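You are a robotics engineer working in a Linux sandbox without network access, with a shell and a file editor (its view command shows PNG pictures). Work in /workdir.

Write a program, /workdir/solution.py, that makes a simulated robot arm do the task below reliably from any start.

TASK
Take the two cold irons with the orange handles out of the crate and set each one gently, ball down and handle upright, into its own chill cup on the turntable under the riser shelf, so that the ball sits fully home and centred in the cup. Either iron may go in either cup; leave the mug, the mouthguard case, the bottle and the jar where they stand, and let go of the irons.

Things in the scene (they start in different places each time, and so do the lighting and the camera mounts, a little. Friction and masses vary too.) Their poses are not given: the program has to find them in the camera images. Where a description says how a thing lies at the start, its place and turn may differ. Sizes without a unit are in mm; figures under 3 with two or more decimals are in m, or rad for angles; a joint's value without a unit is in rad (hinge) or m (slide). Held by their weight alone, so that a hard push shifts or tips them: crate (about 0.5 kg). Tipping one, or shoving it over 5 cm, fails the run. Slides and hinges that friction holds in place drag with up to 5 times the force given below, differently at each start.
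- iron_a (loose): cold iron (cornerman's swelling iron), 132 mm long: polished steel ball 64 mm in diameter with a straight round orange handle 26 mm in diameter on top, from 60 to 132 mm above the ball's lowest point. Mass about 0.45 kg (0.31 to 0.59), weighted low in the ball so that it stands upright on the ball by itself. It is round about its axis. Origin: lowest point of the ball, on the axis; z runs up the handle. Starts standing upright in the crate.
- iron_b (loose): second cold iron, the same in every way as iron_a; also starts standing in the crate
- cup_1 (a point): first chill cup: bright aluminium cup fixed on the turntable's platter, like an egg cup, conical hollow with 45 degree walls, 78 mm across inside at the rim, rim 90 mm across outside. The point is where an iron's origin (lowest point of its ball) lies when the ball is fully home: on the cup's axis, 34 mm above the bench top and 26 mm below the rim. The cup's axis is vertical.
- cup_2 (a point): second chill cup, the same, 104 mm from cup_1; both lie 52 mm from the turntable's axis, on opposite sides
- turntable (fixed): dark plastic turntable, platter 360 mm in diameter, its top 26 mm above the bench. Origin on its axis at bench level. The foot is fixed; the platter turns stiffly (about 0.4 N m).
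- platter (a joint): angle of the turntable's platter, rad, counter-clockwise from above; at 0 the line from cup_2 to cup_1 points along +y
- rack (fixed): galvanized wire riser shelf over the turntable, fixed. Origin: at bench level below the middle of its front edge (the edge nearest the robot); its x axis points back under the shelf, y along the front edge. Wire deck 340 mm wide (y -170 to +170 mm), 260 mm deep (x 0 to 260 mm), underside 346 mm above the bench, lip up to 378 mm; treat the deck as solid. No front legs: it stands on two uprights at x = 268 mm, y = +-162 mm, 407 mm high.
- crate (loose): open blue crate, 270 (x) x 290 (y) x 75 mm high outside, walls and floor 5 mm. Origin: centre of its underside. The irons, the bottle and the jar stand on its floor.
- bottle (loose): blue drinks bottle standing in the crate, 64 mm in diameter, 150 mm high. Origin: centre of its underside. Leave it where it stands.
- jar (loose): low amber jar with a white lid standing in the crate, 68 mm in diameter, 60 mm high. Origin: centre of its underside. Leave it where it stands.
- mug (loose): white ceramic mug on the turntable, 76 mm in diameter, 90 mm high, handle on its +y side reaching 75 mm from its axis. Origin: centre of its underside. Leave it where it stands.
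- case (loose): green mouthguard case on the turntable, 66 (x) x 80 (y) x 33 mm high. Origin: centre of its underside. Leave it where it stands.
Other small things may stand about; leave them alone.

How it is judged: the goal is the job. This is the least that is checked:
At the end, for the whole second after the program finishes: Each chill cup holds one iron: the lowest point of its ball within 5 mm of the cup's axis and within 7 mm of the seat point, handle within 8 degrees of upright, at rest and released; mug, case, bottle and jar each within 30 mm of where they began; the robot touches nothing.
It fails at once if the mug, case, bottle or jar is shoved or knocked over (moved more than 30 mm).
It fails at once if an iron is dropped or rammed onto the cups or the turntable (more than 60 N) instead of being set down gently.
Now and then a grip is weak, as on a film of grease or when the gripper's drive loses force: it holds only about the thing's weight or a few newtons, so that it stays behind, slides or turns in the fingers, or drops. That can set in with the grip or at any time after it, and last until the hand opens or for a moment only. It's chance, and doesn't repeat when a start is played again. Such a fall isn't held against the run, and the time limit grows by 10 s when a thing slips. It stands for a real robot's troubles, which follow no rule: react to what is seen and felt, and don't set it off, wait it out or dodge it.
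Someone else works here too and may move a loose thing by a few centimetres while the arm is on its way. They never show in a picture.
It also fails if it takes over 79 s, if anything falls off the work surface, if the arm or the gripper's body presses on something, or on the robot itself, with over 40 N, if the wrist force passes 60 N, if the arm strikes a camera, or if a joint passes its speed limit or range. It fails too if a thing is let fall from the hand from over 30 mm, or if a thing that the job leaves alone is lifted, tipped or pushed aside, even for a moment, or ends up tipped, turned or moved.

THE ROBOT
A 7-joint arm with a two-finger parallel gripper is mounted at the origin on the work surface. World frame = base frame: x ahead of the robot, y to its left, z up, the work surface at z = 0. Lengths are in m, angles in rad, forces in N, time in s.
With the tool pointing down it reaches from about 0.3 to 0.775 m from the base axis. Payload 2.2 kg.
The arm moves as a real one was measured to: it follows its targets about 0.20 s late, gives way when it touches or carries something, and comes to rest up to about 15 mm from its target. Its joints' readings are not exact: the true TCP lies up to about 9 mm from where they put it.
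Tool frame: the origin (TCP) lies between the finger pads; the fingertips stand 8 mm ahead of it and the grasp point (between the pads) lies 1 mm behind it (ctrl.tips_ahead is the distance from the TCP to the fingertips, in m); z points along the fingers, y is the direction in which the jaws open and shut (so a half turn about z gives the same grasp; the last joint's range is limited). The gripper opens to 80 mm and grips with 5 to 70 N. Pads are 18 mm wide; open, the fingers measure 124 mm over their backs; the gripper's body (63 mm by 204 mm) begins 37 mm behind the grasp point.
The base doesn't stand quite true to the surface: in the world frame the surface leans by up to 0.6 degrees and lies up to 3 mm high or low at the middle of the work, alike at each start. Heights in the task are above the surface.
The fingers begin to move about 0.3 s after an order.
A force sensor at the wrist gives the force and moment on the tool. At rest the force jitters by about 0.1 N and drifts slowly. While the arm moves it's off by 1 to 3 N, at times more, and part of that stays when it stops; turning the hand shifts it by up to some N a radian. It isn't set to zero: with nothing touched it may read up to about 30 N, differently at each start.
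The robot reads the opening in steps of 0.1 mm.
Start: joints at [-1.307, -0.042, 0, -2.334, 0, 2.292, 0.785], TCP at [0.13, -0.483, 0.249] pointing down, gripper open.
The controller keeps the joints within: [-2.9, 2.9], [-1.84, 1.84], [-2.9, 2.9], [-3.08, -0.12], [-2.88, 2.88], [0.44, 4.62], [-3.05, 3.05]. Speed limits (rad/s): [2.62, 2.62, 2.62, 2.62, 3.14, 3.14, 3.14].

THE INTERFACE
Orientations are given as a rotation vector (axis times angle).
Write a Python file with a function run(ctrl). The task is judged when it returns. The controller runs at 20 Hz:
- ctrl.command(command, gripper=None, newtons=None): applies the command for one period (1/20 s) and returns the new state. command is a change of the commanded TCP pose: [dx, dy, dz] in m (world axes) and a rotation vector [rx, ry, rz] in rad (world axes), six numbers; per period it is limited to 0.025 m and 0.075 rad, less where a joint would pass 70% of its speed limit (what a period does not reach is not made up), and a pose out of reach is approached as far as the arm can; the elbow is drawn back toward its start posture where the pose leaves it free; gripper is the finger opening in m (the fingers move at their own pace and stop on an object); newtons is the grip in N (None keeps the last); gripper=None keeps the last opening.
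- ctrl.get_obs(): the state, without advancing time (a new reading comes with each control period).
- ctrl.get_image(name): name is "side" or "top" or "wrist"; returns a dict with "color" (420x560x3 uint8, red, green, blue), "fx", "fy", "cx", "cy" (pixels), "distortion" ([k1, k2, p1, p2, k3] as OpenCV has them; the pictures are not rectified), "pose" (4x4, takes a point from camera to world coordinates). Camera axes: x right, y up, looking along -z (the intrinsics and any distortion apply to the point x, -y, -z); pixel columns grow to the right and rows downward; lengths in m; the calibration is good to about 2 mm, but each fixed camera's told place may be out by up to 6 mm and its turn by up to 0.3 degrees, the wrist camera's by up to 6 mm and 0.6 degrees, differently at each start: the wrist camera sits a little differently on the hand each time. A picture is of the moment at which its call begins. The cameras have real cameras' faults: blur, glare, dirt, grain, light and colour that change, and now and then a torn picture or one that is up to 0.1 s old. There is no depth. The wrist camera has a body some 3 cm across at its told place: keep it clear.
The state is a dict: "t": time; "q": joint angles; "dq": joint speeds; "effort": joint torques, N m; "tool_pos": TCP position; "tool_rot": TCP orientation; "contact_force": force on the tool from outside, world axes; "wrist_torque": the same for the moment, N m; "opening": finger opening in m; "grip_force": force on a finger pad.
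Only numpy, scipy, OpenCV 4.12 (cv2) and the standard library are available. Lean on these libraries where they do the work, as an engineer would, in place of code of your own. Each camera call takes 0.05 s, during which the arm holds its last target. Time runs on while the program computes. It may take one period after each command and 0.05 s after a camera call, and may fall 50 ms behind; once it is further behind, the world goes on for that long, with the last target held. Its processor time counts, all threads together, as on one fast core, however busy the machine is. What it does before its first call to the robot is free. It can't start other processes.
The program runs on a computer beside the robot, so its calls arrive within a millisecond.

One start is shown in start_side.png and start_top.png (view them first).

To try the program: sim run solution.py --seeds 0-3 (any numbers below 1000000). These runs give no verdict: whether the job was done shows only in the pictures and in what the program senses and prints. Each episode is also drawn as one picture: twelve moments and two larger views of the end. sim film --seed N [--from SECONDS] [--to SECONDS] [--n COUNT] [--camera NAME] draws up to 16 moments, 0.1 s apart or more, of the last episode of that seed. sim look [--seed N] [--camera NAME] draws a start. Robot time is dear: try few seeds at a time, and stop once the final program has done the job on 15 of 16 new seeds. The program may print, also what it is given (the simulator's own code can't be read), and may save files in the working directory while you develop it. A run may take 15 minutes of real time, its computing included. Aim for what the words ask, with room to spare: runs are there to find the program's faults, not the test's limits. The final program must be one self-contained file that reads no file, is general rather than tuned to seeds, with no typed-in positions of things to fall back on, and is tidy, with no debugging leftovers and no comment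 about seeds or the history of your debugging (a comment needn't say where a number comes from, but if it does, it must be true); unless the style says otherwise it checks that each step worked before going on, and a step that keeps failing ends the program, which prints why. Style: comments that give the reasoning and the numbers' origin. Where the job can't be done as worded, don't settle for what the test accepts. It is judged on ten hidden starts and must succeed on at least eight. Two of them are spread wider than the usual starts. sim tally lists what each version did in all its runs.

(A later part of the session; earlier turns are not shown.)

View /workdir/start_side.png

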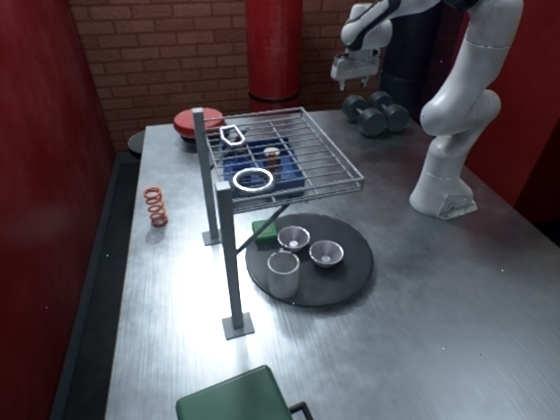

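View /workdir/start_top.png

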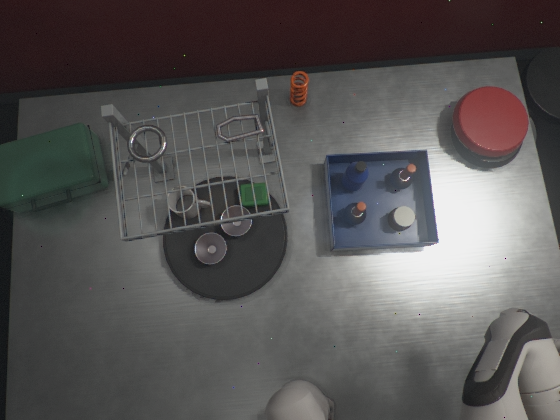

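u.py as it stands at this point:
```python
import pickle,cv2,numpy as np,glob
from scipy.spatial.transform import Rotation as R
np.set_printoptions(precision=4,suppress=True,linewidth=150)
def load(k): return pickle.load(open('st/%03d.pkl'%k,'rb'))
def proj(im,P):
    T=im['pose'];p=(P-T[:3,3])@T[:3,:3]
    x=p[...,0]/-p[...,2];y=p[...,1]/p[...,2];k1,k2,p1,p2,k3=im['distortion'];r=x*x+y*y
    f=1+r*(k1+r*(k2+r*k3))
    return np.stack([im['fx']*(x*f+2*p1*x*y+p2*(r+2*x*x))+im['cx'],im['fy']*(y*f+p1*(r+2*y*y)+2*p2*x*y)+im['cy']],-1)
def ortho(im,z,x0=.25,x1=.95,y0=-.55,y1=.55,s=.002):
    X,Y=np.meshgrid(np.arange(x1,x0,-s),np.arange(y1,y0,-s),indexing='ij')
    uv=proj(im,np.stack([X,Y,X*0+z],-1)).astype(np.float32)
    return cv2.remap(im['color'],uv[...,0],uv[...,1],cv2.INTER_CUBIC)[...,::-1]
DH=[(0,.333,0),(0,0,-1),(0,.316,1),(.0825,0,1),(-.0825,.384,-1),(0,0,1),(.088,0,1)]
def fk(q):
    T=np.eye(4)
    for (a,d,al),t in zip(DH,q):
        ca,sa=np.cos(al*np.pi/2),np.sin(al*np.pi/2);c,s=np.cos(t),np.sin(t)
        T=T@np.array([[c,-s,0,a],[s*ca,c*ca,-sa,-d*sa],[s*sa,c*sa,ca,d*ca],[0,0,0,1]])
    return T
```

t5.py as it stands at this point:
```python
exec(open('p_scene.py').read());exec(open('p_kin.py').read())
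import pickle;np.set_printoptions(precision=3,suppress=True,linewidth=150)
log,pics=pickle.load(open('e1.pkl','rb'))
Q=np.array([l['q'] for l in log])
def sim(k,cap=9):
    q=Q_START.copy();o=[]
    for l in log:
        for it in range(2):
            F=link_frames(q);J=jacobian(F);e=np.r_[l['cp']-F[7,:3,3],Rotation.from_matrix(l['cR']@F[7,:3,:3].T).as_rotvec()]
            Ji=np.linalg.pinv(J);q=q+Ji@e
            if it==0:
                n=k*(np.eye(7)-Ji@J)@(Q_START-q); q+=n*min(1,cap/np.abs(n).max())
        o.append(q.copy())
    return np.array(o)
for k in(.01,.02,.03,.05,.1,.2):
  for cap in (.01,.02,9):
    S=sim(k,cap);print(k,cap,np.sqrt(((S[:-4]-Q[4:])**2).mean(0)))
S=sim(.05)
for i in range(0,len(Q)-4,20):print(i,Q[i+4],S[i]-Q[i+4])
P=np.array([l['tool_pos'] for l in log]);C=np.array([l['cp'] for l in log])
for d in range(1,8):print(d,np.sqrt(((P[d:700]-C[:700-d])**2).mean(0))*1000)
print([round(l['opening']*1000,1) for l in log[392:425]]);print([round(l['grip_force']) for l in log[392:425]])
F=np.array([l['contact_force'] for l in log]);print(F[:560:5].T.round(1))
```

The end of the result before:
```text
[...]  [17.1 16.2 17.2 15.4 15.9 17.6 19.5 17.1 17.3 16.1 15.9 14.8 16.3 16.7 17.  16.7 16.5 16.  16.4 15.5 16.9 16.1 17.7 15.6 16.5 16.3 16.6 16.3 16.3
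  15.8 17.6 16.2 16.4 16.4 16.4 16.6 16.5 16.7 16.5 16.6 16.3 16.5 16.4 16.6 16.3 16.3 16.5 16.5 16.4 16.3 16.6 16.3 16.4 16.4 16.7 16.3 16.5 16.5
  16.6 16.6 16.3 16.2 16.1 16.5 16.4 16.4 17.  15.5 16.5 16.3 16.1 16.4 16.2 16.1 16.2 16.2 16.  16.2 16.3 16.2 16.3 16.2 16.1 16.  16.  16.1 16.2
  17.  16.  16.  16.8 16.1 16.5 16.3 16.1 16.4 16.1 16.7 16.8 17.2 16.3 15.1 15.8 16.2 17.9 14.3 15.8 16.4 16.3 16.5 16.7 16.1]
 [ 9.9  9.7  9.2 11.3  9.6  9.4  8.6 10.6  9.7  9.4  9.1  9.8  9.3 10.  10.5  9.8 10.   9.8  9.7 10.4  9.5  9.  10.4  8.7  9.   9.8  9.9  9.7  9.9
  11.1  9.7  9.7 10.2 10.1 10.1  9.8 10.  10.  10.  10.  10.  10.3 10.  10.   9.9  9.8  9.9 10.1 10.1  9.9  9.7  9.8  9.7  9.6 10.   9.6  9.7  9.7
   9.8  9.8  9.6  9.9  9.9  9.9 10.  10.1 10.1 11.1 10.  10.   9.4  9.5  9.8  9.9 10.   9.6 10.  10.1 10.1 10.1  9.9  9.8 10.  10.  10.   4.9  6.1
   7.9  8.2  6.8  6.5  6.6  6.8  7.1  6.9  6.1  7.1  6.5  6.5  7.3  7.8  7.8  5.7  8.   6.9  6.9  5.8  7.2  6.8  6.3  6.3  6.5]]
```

```bash
cd /workdir; cat > t5.py <<'E'
exec(open('p_scene.py').read());exec(open('p_kin.py').read())
import pickle,itertools;np.set_printoptions(precision=3,suppress=True,linewidth=150)
log,pics=pickle.load(open('e1.pkl','rb'));log=log[:700]
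Q=np.array([l['q'] for l in log])
def sim(k,m,mode,cap=9):
    q=Q_START.copy();o=[]
    for l in log:
        for it in range(3):
            F=link_frames(q);J=jacobian(F);e=np.r_[l['cp']-F[7,:3,3],Rotation.from_matrix(l['cR']@F[7,:3,:3].T).as_rotvec()]
            pull=k*(Q_START-q)*(it==0)
            if mode==2: pull=pull*np.array([0,1,1,1,1,1,0])
            if mode==3: pull=pull*np.array([0,0,1,0,0,0,0])
            Ji=np.linalg.pinv(J);n=(np.eye(7)-Ji@J)@pull;dq=Ji@e+n*min(1,cap/(1e-9+np.abs(n).max()))
            if mode>0:
                c=np.clip(q+dq,Q_LOW+m,Q_HIGH-m);hit=c!=q+dq
                if hit.any():
                    dq=np.where(hit,c-q,0);Jf=J*~hit;dq+=Jf.T@np.linalg.solve(Jf@Jf.T+1e-5*np.eye(6),e-J@dq)
            q=np.clip(q+dq,Q_LOW+m,Q_HIGH-m)
        o.append(q.copy())
    return np.array(o)
res=[]
for k,m,mode in itertools.product((0,.005,.01,.02,.03,.05),(0,.05),(0,1,2,3)):
    S=sim(k,m,mode);r=np.sqrt(((S[:-4]-Q[4:])**2).mean(0));res.append((r.sum(),k,m,mode,r,np.abs(S[:100]-Q[4:104]).max()))
res.sort(key=lambda r:r[0])
for r in res[:10]:print(r)
res.sort(key=lambda r:r[-1]);print()
for r in res[:10]:print(r)
print(Q[84:165:2])
E
python3 t5.py
```

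```text
(np.float64(0.6422296175655768), 0.03, 0, 2, array([0.06 , 0.11 , 0.069, 0.021, 0.143, 0.062, 0.178]), np.float64(0.07069770332192366))
(np.float64(0.6435762902298486), 0.02, 0, 2, array([0.076, 0.104, 0.086, 0.02 , 0.132, 0.06 , 0.166]), np.float64(0.1419102223079987))
(np.float64(0.7236690227971423), 0.05, 0.05, 2, array([0.062, 0.126, 0.058, 0.02 , 0.18 , 0.064, 0.214]), np.float64(0.10352141025107525))
(np.float64(0.753218676360591), 0.05, 0, 2, array([0.094, 0.117, 0.1  , 0.021, 0.16 , 0.068, 0.192]), np.float64(0.10352141025107525))
(np.float64(0.8872596123222727), 0.05, 0, 0, array([0.143, 0.101, 0.146, 0.023, 0.208, 0.069, 0.197]), np.float64(0.43600180927222193))
(np.float64(0.8872596123222727), 0.05, 0, 1, array([0.143, 0.101, 0.146, 0.023, 0.208, 0.069, 0.197]), np.float64(0.43600180927222193))
(np.float64(0.8873265600366826), 0.05, 0.05, 0, array([0.143, 0.101, 0.146, 0.023, 0.208, 0.069, 0.197]), np.float64(0.43600180927222193))
(np.float64(2.721538539795741), 0.01, 0, 2, array([0.429, 0.147, 0.509, 0.176, 0.52 , 0.242, 0.699]), np.float64(0.28301381617849797))
(np.float64(2.8814244195933973), 0.01, 0.05, 2, array([0.43 , 0.14 , 0.518, 0.188, 0.601, 0.236, 0.77 ]), np.float64(0.28301381617849797))
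(np.float64(2.9645661522768716), 0.02, 0.05, 2, array([0.423, 0.146, 0.519, 0.192, 0.642, 0.234, 0.81 ]), np.float64(0.1419102223079987))

(np.float64(5.173627265863648), 0.05, 0.05, 3, array([1.009, 1.168, 0.862, 0.132, 0.627, 0.585, 0.791]), np.float64(0.07059698184816521))
(np.float64(5.201389052410534), 0.05, 0, 3, array([1.03 , 1.214, 0.819, 0.116, 0.641, 0.609, 0.774]), np.float64(0.07059698184816521))
(np.float64(0.6422296175655768), 0.03, 0, 2, array([0.06 , 0.11 , 0.069, 0.021, 0.143, 0.062, 0.178]), np.float64(0.07069770332192366))
(np.float64(3.024096467101077), 0.03, 0.05, 2, array([0.42 , 0.149, 0.521, 0.193, 0.671, 0.234, 0.835]), np.float64(0.07069770332192366))
(np.float64(0.7236690227971423), 0.05, 0.05, 2, array([0.062, 0.126, 0.058, 0.02 , 0.18 , 0.064, 0.214]), np.float64(0.10352141025107525))
(np.float64(0.753218676360591), 0.05, 0, 2, array([0.094, 0.117, 0.1  , 0.021, 0.16 , 0.068, 0.192]), np.float64(0.10352141025107525))
(np.float64(0.6435762902298486), 0.02, 0, 2, array([0.076, 0.104, 0.086, 0.02 , 0.132, 0.06 , 0.166]), np.float64(0.1419102223079987))
(np.float64(2.9645661522768716), 0.02, 0.05, 2, array([0.423, 0.146, 0.519, 0.192, 0.642, 0.234, 0.81 ]), np.float64(0.1419102223079987))
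(np.float64(4.837997968967872), 0.03, 0.05, 3, array([1.007, 1.108, 0.859, 0.102, 0.556, 0.56 , 0.646]), np.float64(0.15877321407311312))
(np.float64(4.957366009493162), 0.03, 0, 3, array([1.032, 1.165, 0.816, 0.099, 0.596, 0.586, 0.664]), np.float64(0.15877321407311312))
[[-0.084 -0.347  0.3   -2.428  0.13   2.105  0.911]
 [-0.072 -0.346  0.289 -2.428  0.126  2.105  0.915]
 [-0.061 -0.344  0.278 -2.428  0.122  2.105  0.918]
 [-0.037 -0.342  0.256 -2.428  0.114  2.105  0.924]
 [-0.034 -0.342  0.253 -2.428  0.112  2.105  0.926]
 [-0.028 -0.341  0.248 -2.428  0.11   2.105  0.928]
 [-0.017 -0.341  0.242 -2.432  0.108  2.12   0.931]
 [-0.004 -0.342  0.239 -2.453  0.105  2.172  0.937]
 [ 0.012 -0.345  0.238 -2.494  0.102  2.256  0.945]
 [ 0.032 -0.355  0.238 -2.554  0.097  2.367  0.956]
 [ 0.051 -0.368  0.243 -2.626  0.088  2.498  0.974]
 [ 0.06  -0.381  0.26  -2.705  0.07   2.647  1.002]
 [ 0.057 -0.386  0.294 -2.786  0.041  2.81   1.046]
 [ 0.019 -0.386  0.363 -2.862 -0.002  2.978  1.109]
 [-0.082 -0.386  0.493 -2.927 -0.036  3.141  1.175]
 [-0.223 -0.386  0.663 -2.973 -0.041  3.279  1.219]
 [-0.376 -0.386  0.842 -3.002 -0.039  3.396  1.25 ]
 [-0.52  -0.386  1.014 -3.02  -0.011  3.495  1.261]
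 [-0.631 -0.386  1.148 -3.029  0.023  3.565  1.261]
 [-0.691 -0.386  1.219 -3.033  0.04   3.599  1.261]
 [-0.71  -0.386  1.24  -3.033  0.047  3.609  1.261]
 [-0.712 -0.386  1.245 -3.033  0.051  3.612  1.261]
 [-0.712 -0.386  1.246 -3.033  0.054  3.613  1.261]
 [-0.712 -0.386  1.247 -3.033  0.055  3.613  1.261]
 [-0.712 -0.386  1.247 -3.033  0.056  3.613  1.261]
 [-0.712 -0.386  1.247 -3.033  0.058  3.613  1.261]
 [-0.712 -0.386  1.248 -3.033  0.059  3.613  1.261]
 [-0.712 -0.386  1.248 -3.033  0.06   3.613  1.261]
 [-0.712 -0.386  1.249 -3.033  0.062  3.613  1.261]
 [-0.713 -0.386  1.251 -3.033  0.064  3.614  1.261]
 [-0.738 -0.384  1.284 -3.033  0.073  3.625  1.261]
 [-0.823 -0.38   1.378 -3.031  0.085  3.654  1.261]
 [-0.959 -0.377  1.512 -3.022  0.086  3.691  1.261]
 [-1.095 -0.377  1.634 -3.007  0.086  3.723  1.261]
 [-1.178 -0.377  1.702 -2.994  0.086  3.739  1.261]
 [-1.207 -0.377  1.725 -2.987  0.086  3.743  1.261]
 [-1.211 -0.377  1.73  -2.984  0.086  3.744  1.261]
 [-1.211 -0.377  1.733 -2.984  0.086  3.744  1.261]
 [-1.211 -0.377  1.734 -2.984  0.086  3.744  1.261]
 [-1.211 -0.377  1.734 -2.984  0.086  3.744  1.261]
 [-1.211 -0.377  1.734 -2.984  0.086  3.744  1.261]]
```

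```bash
cd /workdir; cat > t6.py <<'E'
from u import *
L=[]
for k in (0,3,4,6):
    d=load(k);w=d['wrist'];im=(255*(w['color'][...,::-1]/255.)**.6).astype(np.uint8)
    L.append(np.hstack([cv2.resize(im[285:420,a:a+140],None,fx=3,fy=3) for a in(20,400)]))
cv2.imwrite('o.png',np.vstack([np.hstack(L[:2]),np.hstack(L[2:])]))
o=d['obs'];Rm=R.from_rotvec(o['tool_rot']).as_matrix()
for p in([9,40,8],[9,-40,8],[9,40,-10],[-9,40,8],[8,44,7]):print(p,proj(w,o['tool_pos']+Rm@p/1000))
E
python3 t6.py
```

View /workdir/o.png

```text
[9, 40, 8] [432.2615 305.5499]
[9, -40, 8] [121.9649 305.5712]
[9, 40, -10] [461.749  349.6679]
[-9, 40, 8] [424.4736 363.687 ]
[8, 44, 7] [448.7351 311.0027]
```

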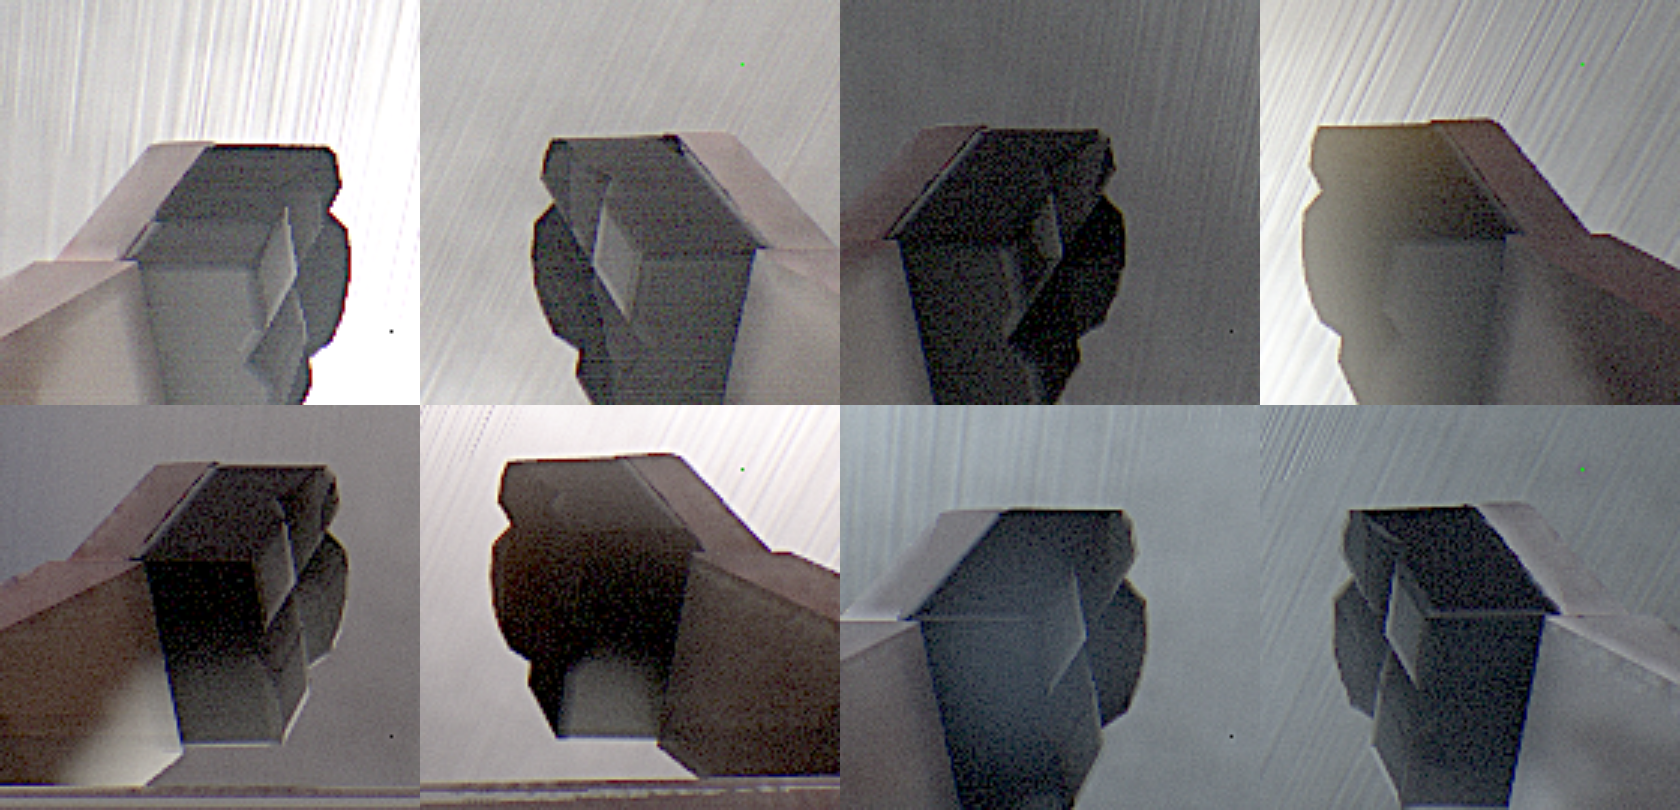

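```bash
cd /workdir; cat > p_close.py <<'E'
TIP_CORNER = np.array([0.0060, 0.0, 0.0065])
TIP_OUTLINE = np.array([(-38, 0), (-1, 0), (3, 12), (-1, 21), (5, 28), (7, 40), (4, 55)], float)

def transform(rotation, shift):
    frame = np.eye(4)
    frame[:3, :3], frame[:3, 3] = rotation, shift
    return frame

def tool_frame(state):
    return transform(Rotation.from_rotvec(state["tool_rot"]).as_matrix(), state["tool_pos"])

def calibrate_wrist(picture, state):
    tool = tool_frame(state)
    corners = np.array([TIP_CORNER + [0, side * state["opening"] / 2, 0] for side in (-1, 1)]) @ tool[:3, :3].T + tool[:3, 3]
    slope = np.stack(np.gradient(picture.log_grey(1.2))[::-1], -1)
    slope /= np.linalg.norm(slope, axis=-1, keepdims=True) + 0.04
    shifts = Grid((0, 0), (36, 36), 1).xy.reshape(-1, 2)
    seen = []
    for expected, mirror in zip(picture.project(corners), ([1, 1], [-1, 1])):
        votes = []
        for a, b in zip(TIP_OUTLINE, TIP_OUTLINE[1:]):
            length = np.linalg.norm(b - a)
            outward = np.array([b[1] - a[1], a[0] - b[0]]) / length * mirror
            for point in np.linspace(a, b, int(length / 2)) * mirror:
                column, row = np.int32(np.rint(expected + point + shifts)).T
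                votes.append(slope[np.minimum(row, len(slope) - 1), column] @ outward)
        score = np.mean(votes, 0)
        seen.append(expected + shifts[np.argmax(score)])
        print(shifts[np.argmax(score)],round(score.max(),2),end=' ')
    told = picture.pose
    def mount(x):
        return transform(Rotation.from_rotvec(x[3:]).as_matrix(), x[:3])
    def misfit(x):
        picture.pose = told @ mount(x)
        return np.r_[(picture.project(corners) - seen).ravel(), x[:3] / 0.0035, x[3:] / 0.006]
    fit = optimize.least_squares(misfit, np.zeros(6), x_scale=0.005)
    picture.pose=told
    print(fit.x*1000,fit.cost)
    return mount(fit.x)

def fit_rim(picture, channel, centre, radius, reach, min_fall, keep=None):
    eye = picture.pose[:3, 3]
    spokes = circle(72)
    if keep is not None: spokes=spokes[keep(spokes)]
    for width in (reach, reach / 2):
        radii = radius + np.linspace(-width, width, 49)
        profile = picture.sample(channel, centre + spokes[:, None] * radii[:, None])
        fall = profile[:, :-6] - profile[:, 6:]
        edge = centre + spokes * radii[3 + np.argmax(fall, 1), None]
        pixels = picture.project(edge)
        good = (fall.max(1) > min_fall) & (pixels > 3).all(1) & (pixels < np.array(channel.shape[::-1]) - 4).all(1)
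        if good.sum() < 12:
            return None
        points = edge[good, :2]
        fit = optimize.least_squares(lambda x: np.linalg.norm(points - x[:2], axis=1) - x[2], [*centre[:2], radius], loss="cauchy", f_scale=0.02 * radius,x_scale=radius)
        centre = eye + (np.append(fit.x[:2], centre[2]) - eye) * radius / fit.x[2]
    return centre, np.mean(np.abs(fit.fun) < 0.04 * radius) * good.mean()
E
cat > t7.py <<'E'
from u import load,pickle
exec(open('p_scene.py').read());exec(open('p_close.py').read())
np.set_printoptions(precision=1,suppress=True,linewidth=150)
for k in range(12):
    d=load(k);calibrate_wrist(Picture(d['wrist']),d['obs'])
log,pics=pickle.load(open('e1.pkl','rb'))
M=calibrate_wrist(Picture(pics['start']['wrist']),pics['start']['obs'])
def pic(n): return Picture(pics[n]['wrist'],pose=pics[n]['wrist']['pose']@M)
def keepf(P,c):
    away=(c-P.pose[:3,3])*[1,1,0];a=np.linalg.norm(away)
    return lambda s: (s@away/a>-0.25)|(a<0.012)
for r in (.0127,.013):
  for n in ['survey','pre','pre2','pre3','at','closed','lift','stand','over','seat','open']:
    P=pic(n);o=P.orangeness();T=tool_frame(pics[n]['obs'])
    c=np.array([.448,.156,.135]) if n in('survey','pre','pre2','pre3','at') else T[:3,3]+[0,0,.02]
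    f=fit_rim(P,o,c,r,.008,.02,keepf(P,c));f=fit_rim(P,o,f[0],r,.004,.02,keepf(P,f[0]))
    print(n,f[0]*1000,round(f[1],2),'rel',(f[0]-T[:3,3])*1000,'tool',(f[0]-T[:3,3])@T[:3,:3]*1000)
for n in ['stand','stand2','back']:
  for c in ([.604,-.35,.06],[.525,-.28,.06]):
    P=pic(n);g=P.log_grey(1.)
    G=Grid(c[:2],(.09,.09),.002);s=G.rim_score(G.view(P,g,.06),CUP_R);p,sc=G.peak(np.where(G.distance(np.array(c))<.035,s,-1))
    f=fit_rim(P,g,p+[0,0,.06],CUP_R,.008,.15);print(n,p*1000,round(sc,2),f and (f[0]*1000,f[1]))
P=pic('back');c=np.array([.603,-.35,.164]);o=P.orangeness();f=fit_rim(P,o,c,.013,.01,.02,keepf(P,c));print(f[0]*1000,f[1])
print(np.array(find_cups(Picture(pics['start']['top'])))*1000)
L=[np.hstack([pic(n).rgb[...,::-1],np.clip(pic(n).orangeness()*600+60,0,255)[...,None].repeat(3,2)]) for n in('pre3','seat','back')]
cv2.imwrite('o.png',np.vstack(L))
E
python3 t7.py
```

View /workdir/o.png

```text
[10 14] 0.9 [10 12] 0.87 [-2.5  3.2 -0.   1.  -0.3 -4. ] 1.0221049572420609
[ 9 11] 0.87 [ 2 13] 0.81 [-1.3  3.7  2.3  0.9  1.6  3.8] 1.2318011157604682
[1 3] 0.91 [6 2] 0.84 [-0.9  0.2 -1.6  0.2 -0.2 -2. ] 0.22294182976401686
[-13   9] 0.87 [-15   8] 0.83 [ 3.5  2.3  0.7  0.6 -1.8 -1.8] 0.8530287310798701
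[  9 -14] 0.86 [ -4 -16] 0.89 [-0.6 -2.7  4.4 -1.2 -0.7 -4. ] 1.5104283967029437
[ 10 -22] 0.91 [  4 -20] 0.89 [-1.7 -4.8  2.  -1.6  1.5  3.9] 1.6314266947673826
[-5  1] 0.88 [-4  1] 0.86 [ 1.1  0.2 -0.3  0.1 -0.4  0.1] 0.057418878270681276
[4 8] 0.85 [14  8] 0.89 [-2.2  1.1 -3.2  0.6  0.8 -0.1] 0.6724180773270387
[-7  4] 0.82 [-6  7] 0.73 [ 1.6  1.3 -0.3  0.4  1.1  5.9] 0.9380635465799222
[10  3] 0.89 [12  3] 0.83 [-2.7  0.6 -0.7  0.2  1.  -0.1] 0.34190476998858943
[-6  5] 0.86 [-17   4] 0.9 [ 3.   2.1  3.7  0.3 -1.6 -1.8] 1.2400704522808574
[13  9] 0.88 [ 2 11] 0.9 [-1.9  3.5  3.7  0.8  1.8  3.8] 1.6272439463408113
[-5  5] 0.86 [-17   4] 0.9 [ 2.8  2.2  4.1  0.3 -1.5 -1.8] 1.3427309094959154
survey [454.5 148.3 166.4] 0.43 rel [  27.7   44.4 -160.1] tool [ 26.7 -41.9 161. ]
pre [452.8 158.5 133.6] 1.0 rel [ 62.3   4.8 -78.9] tool [-12.7   0.1  99.8]
pre2 [451.7 158.2 133.8] 1.0 rel [ 48.4   9.  -46.6] tool [ 0.9 -5.8 67.6]
pre3 [451.4 158.  133.6] 1.0 rel [ 44.9   2.6 -36. ] tool [ 5.9  1.3 57.3]
at [448.7 156.7 132.3] 1.0 rel [ 0.6  0.8 17.4] tool [ 13.   -0.5 -11.7]
closed [449.  156.1 131.6] 0.98 rel [ 0.8  0.2 16.8] tool [ 12.6   0.1 -11.2]
lift [449.6 159.3 228.7] 1.0 rel [ 0.6  0.3 16.7] tool [ 12.5  -0.1 -11.2]
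stand [ 463.3 -333.9  207.2] 0.98 rel [ 0.9 -0.  16.9] tool [ 12.6   0.  -11.4]
over [ 592.6 -333.6  202.7] 1.0 rel [ 0.9  0.  17.1] tool [ 12.7   0.1 -11.5]
seat [ 599.5 -333.3  163.6] 1.0 rel [ 1.7  0.1 16.9] tool [ 13.8  -0.2 -10. ]
open [ 601.2 -334.   163.5] 0.98 rel [ 6.8 -2.5 45.2] tool [ 37.1   2.2 -26.8]
survey [462.7 137.1 214.9] 0.46 rel [  36.    33.2 -111.6] tool [ 35.3 -31.3 112.4]
pre [454.7 158.7 128.9] 1.0 rel [ 64.2   5.  -83.6] tool [-14.7   0.  104.5]
pre2 [453.2 158.4 130.2] 1.0 rel [ 49.9   9.3 -50.3] tool [-0.7 -6.  71.2]
pre3 [452.8 158.2 130.3] 1.0 rel [ 46.3   2.8 -39.3] tool [ 4.5  1.2 60.6]
at [449.1 156.8 130.1] 1.0 rel [ 0.9  0.9 15.3] tool [11.7 -0.6 -9.9]
closed [449.4 156.2 129.5] 1.0 rel [ 1.1  0.3 14.7] tool [11.3 -0.  -9.4]
lift [450.  159.4 226.6] 1.0 rel [ 1.   0.4 14.6] tool [11.2 -0.1 -9.4]
stand [ 463.6 -333.9  205.1] 0.98 rel [ 1.3  0.1 14.8] tool [11.3 -0.  -9.6]
over [ 593.  -333.5  200.4] 1.0 rel [ 1.3  0.1 14.8] tool [11.3  0.  -9.6]
seat [ 600.1 -333.2  161.3] 1.0 rel [ 2.3  0.3 14.6] tool [12.4 -0.3 -8.1]
open [ 601.1 -334.   162.2] 0.6 rel [ 6.7 -2.5 43.9] tool [ 36.1   2.2 -25.9]
stand [ 596. -328.    0.] 0.7 (array([ 595.3, -328.7,   60. ]), np.float64(1.0))
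stand [ 513. -264.    0.] 0.47 (array([ 512.8, -263.7,   60.1]), np.float64(0.75))
stand2 [ 594. -330.    0.] 0.52 (array([ 594.3, -329.3,   59.1]), np.float64(0.7777777777777777))
stand2 [ 511. -264.    0.] 0.11 (array([ 510.3, -267.8,   67.4]), np.float64(0.3194444444444444))
back [ 596. -330.    0.] 0.49 (array([ 595.8, -329.9,   61. ]), np.float64(0.875))
back [ 513. -264.    0.] 0.41 (array([ 512.8, -265.1,   61.6]), np.float64(0.6111111111111112))
[ 553.6 -343.9  199.8] 0.17073170731707318
cups 1.97 [[ 512.2 -266.6   60. ]
 [ 591.8 -333.4   60. ]]
[ WARN:0@1.597] global loadsave.cpp:1063 imwrite_ Unsupported depth image for selected encoder is fallbacked to CV_8U.
```

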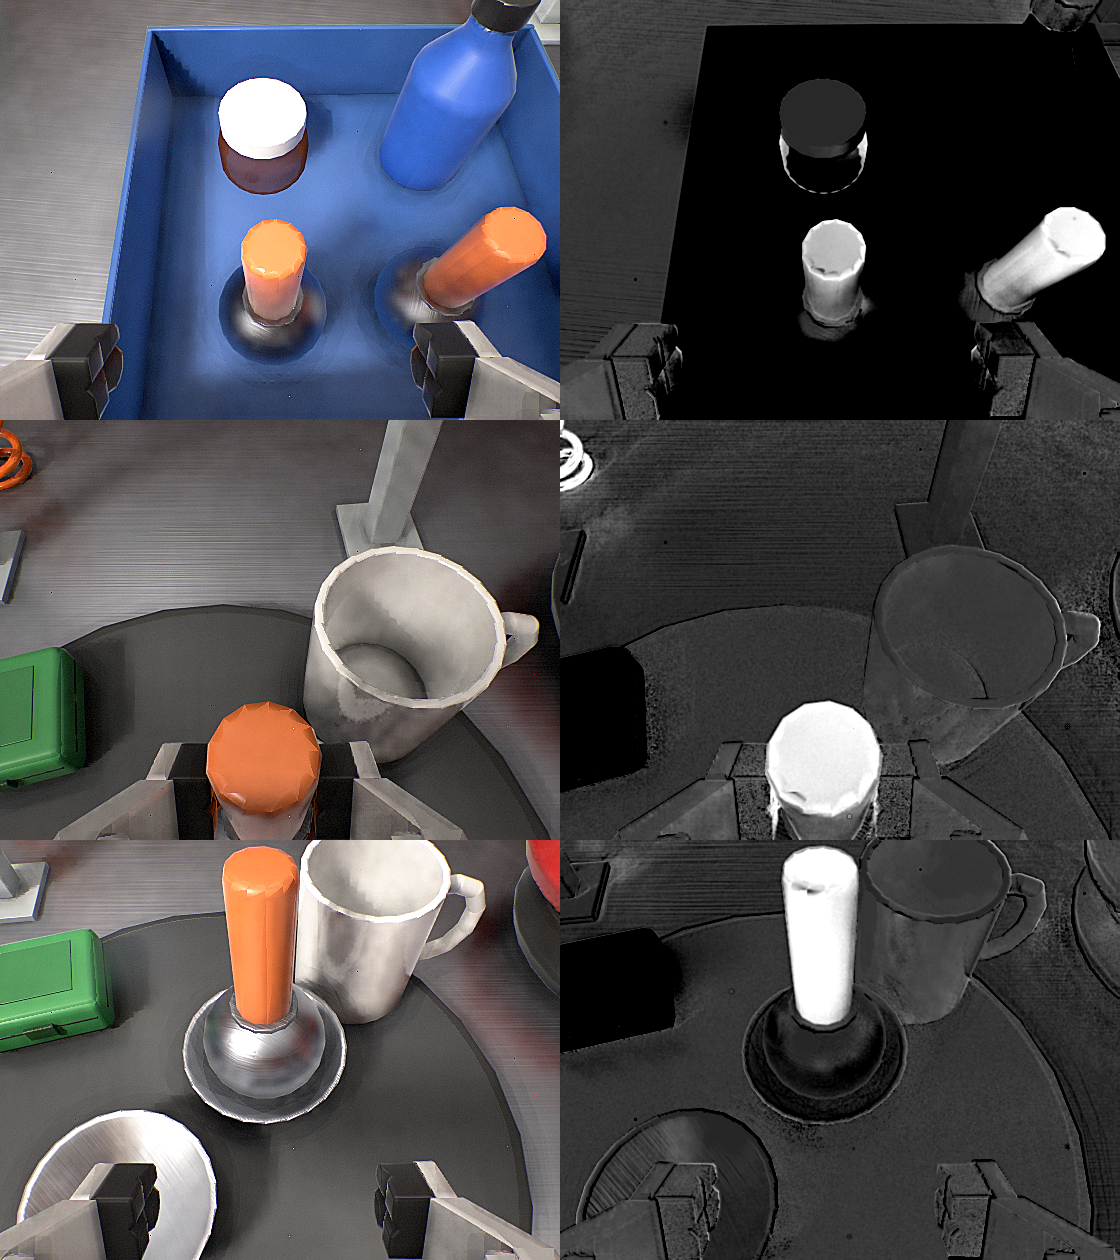

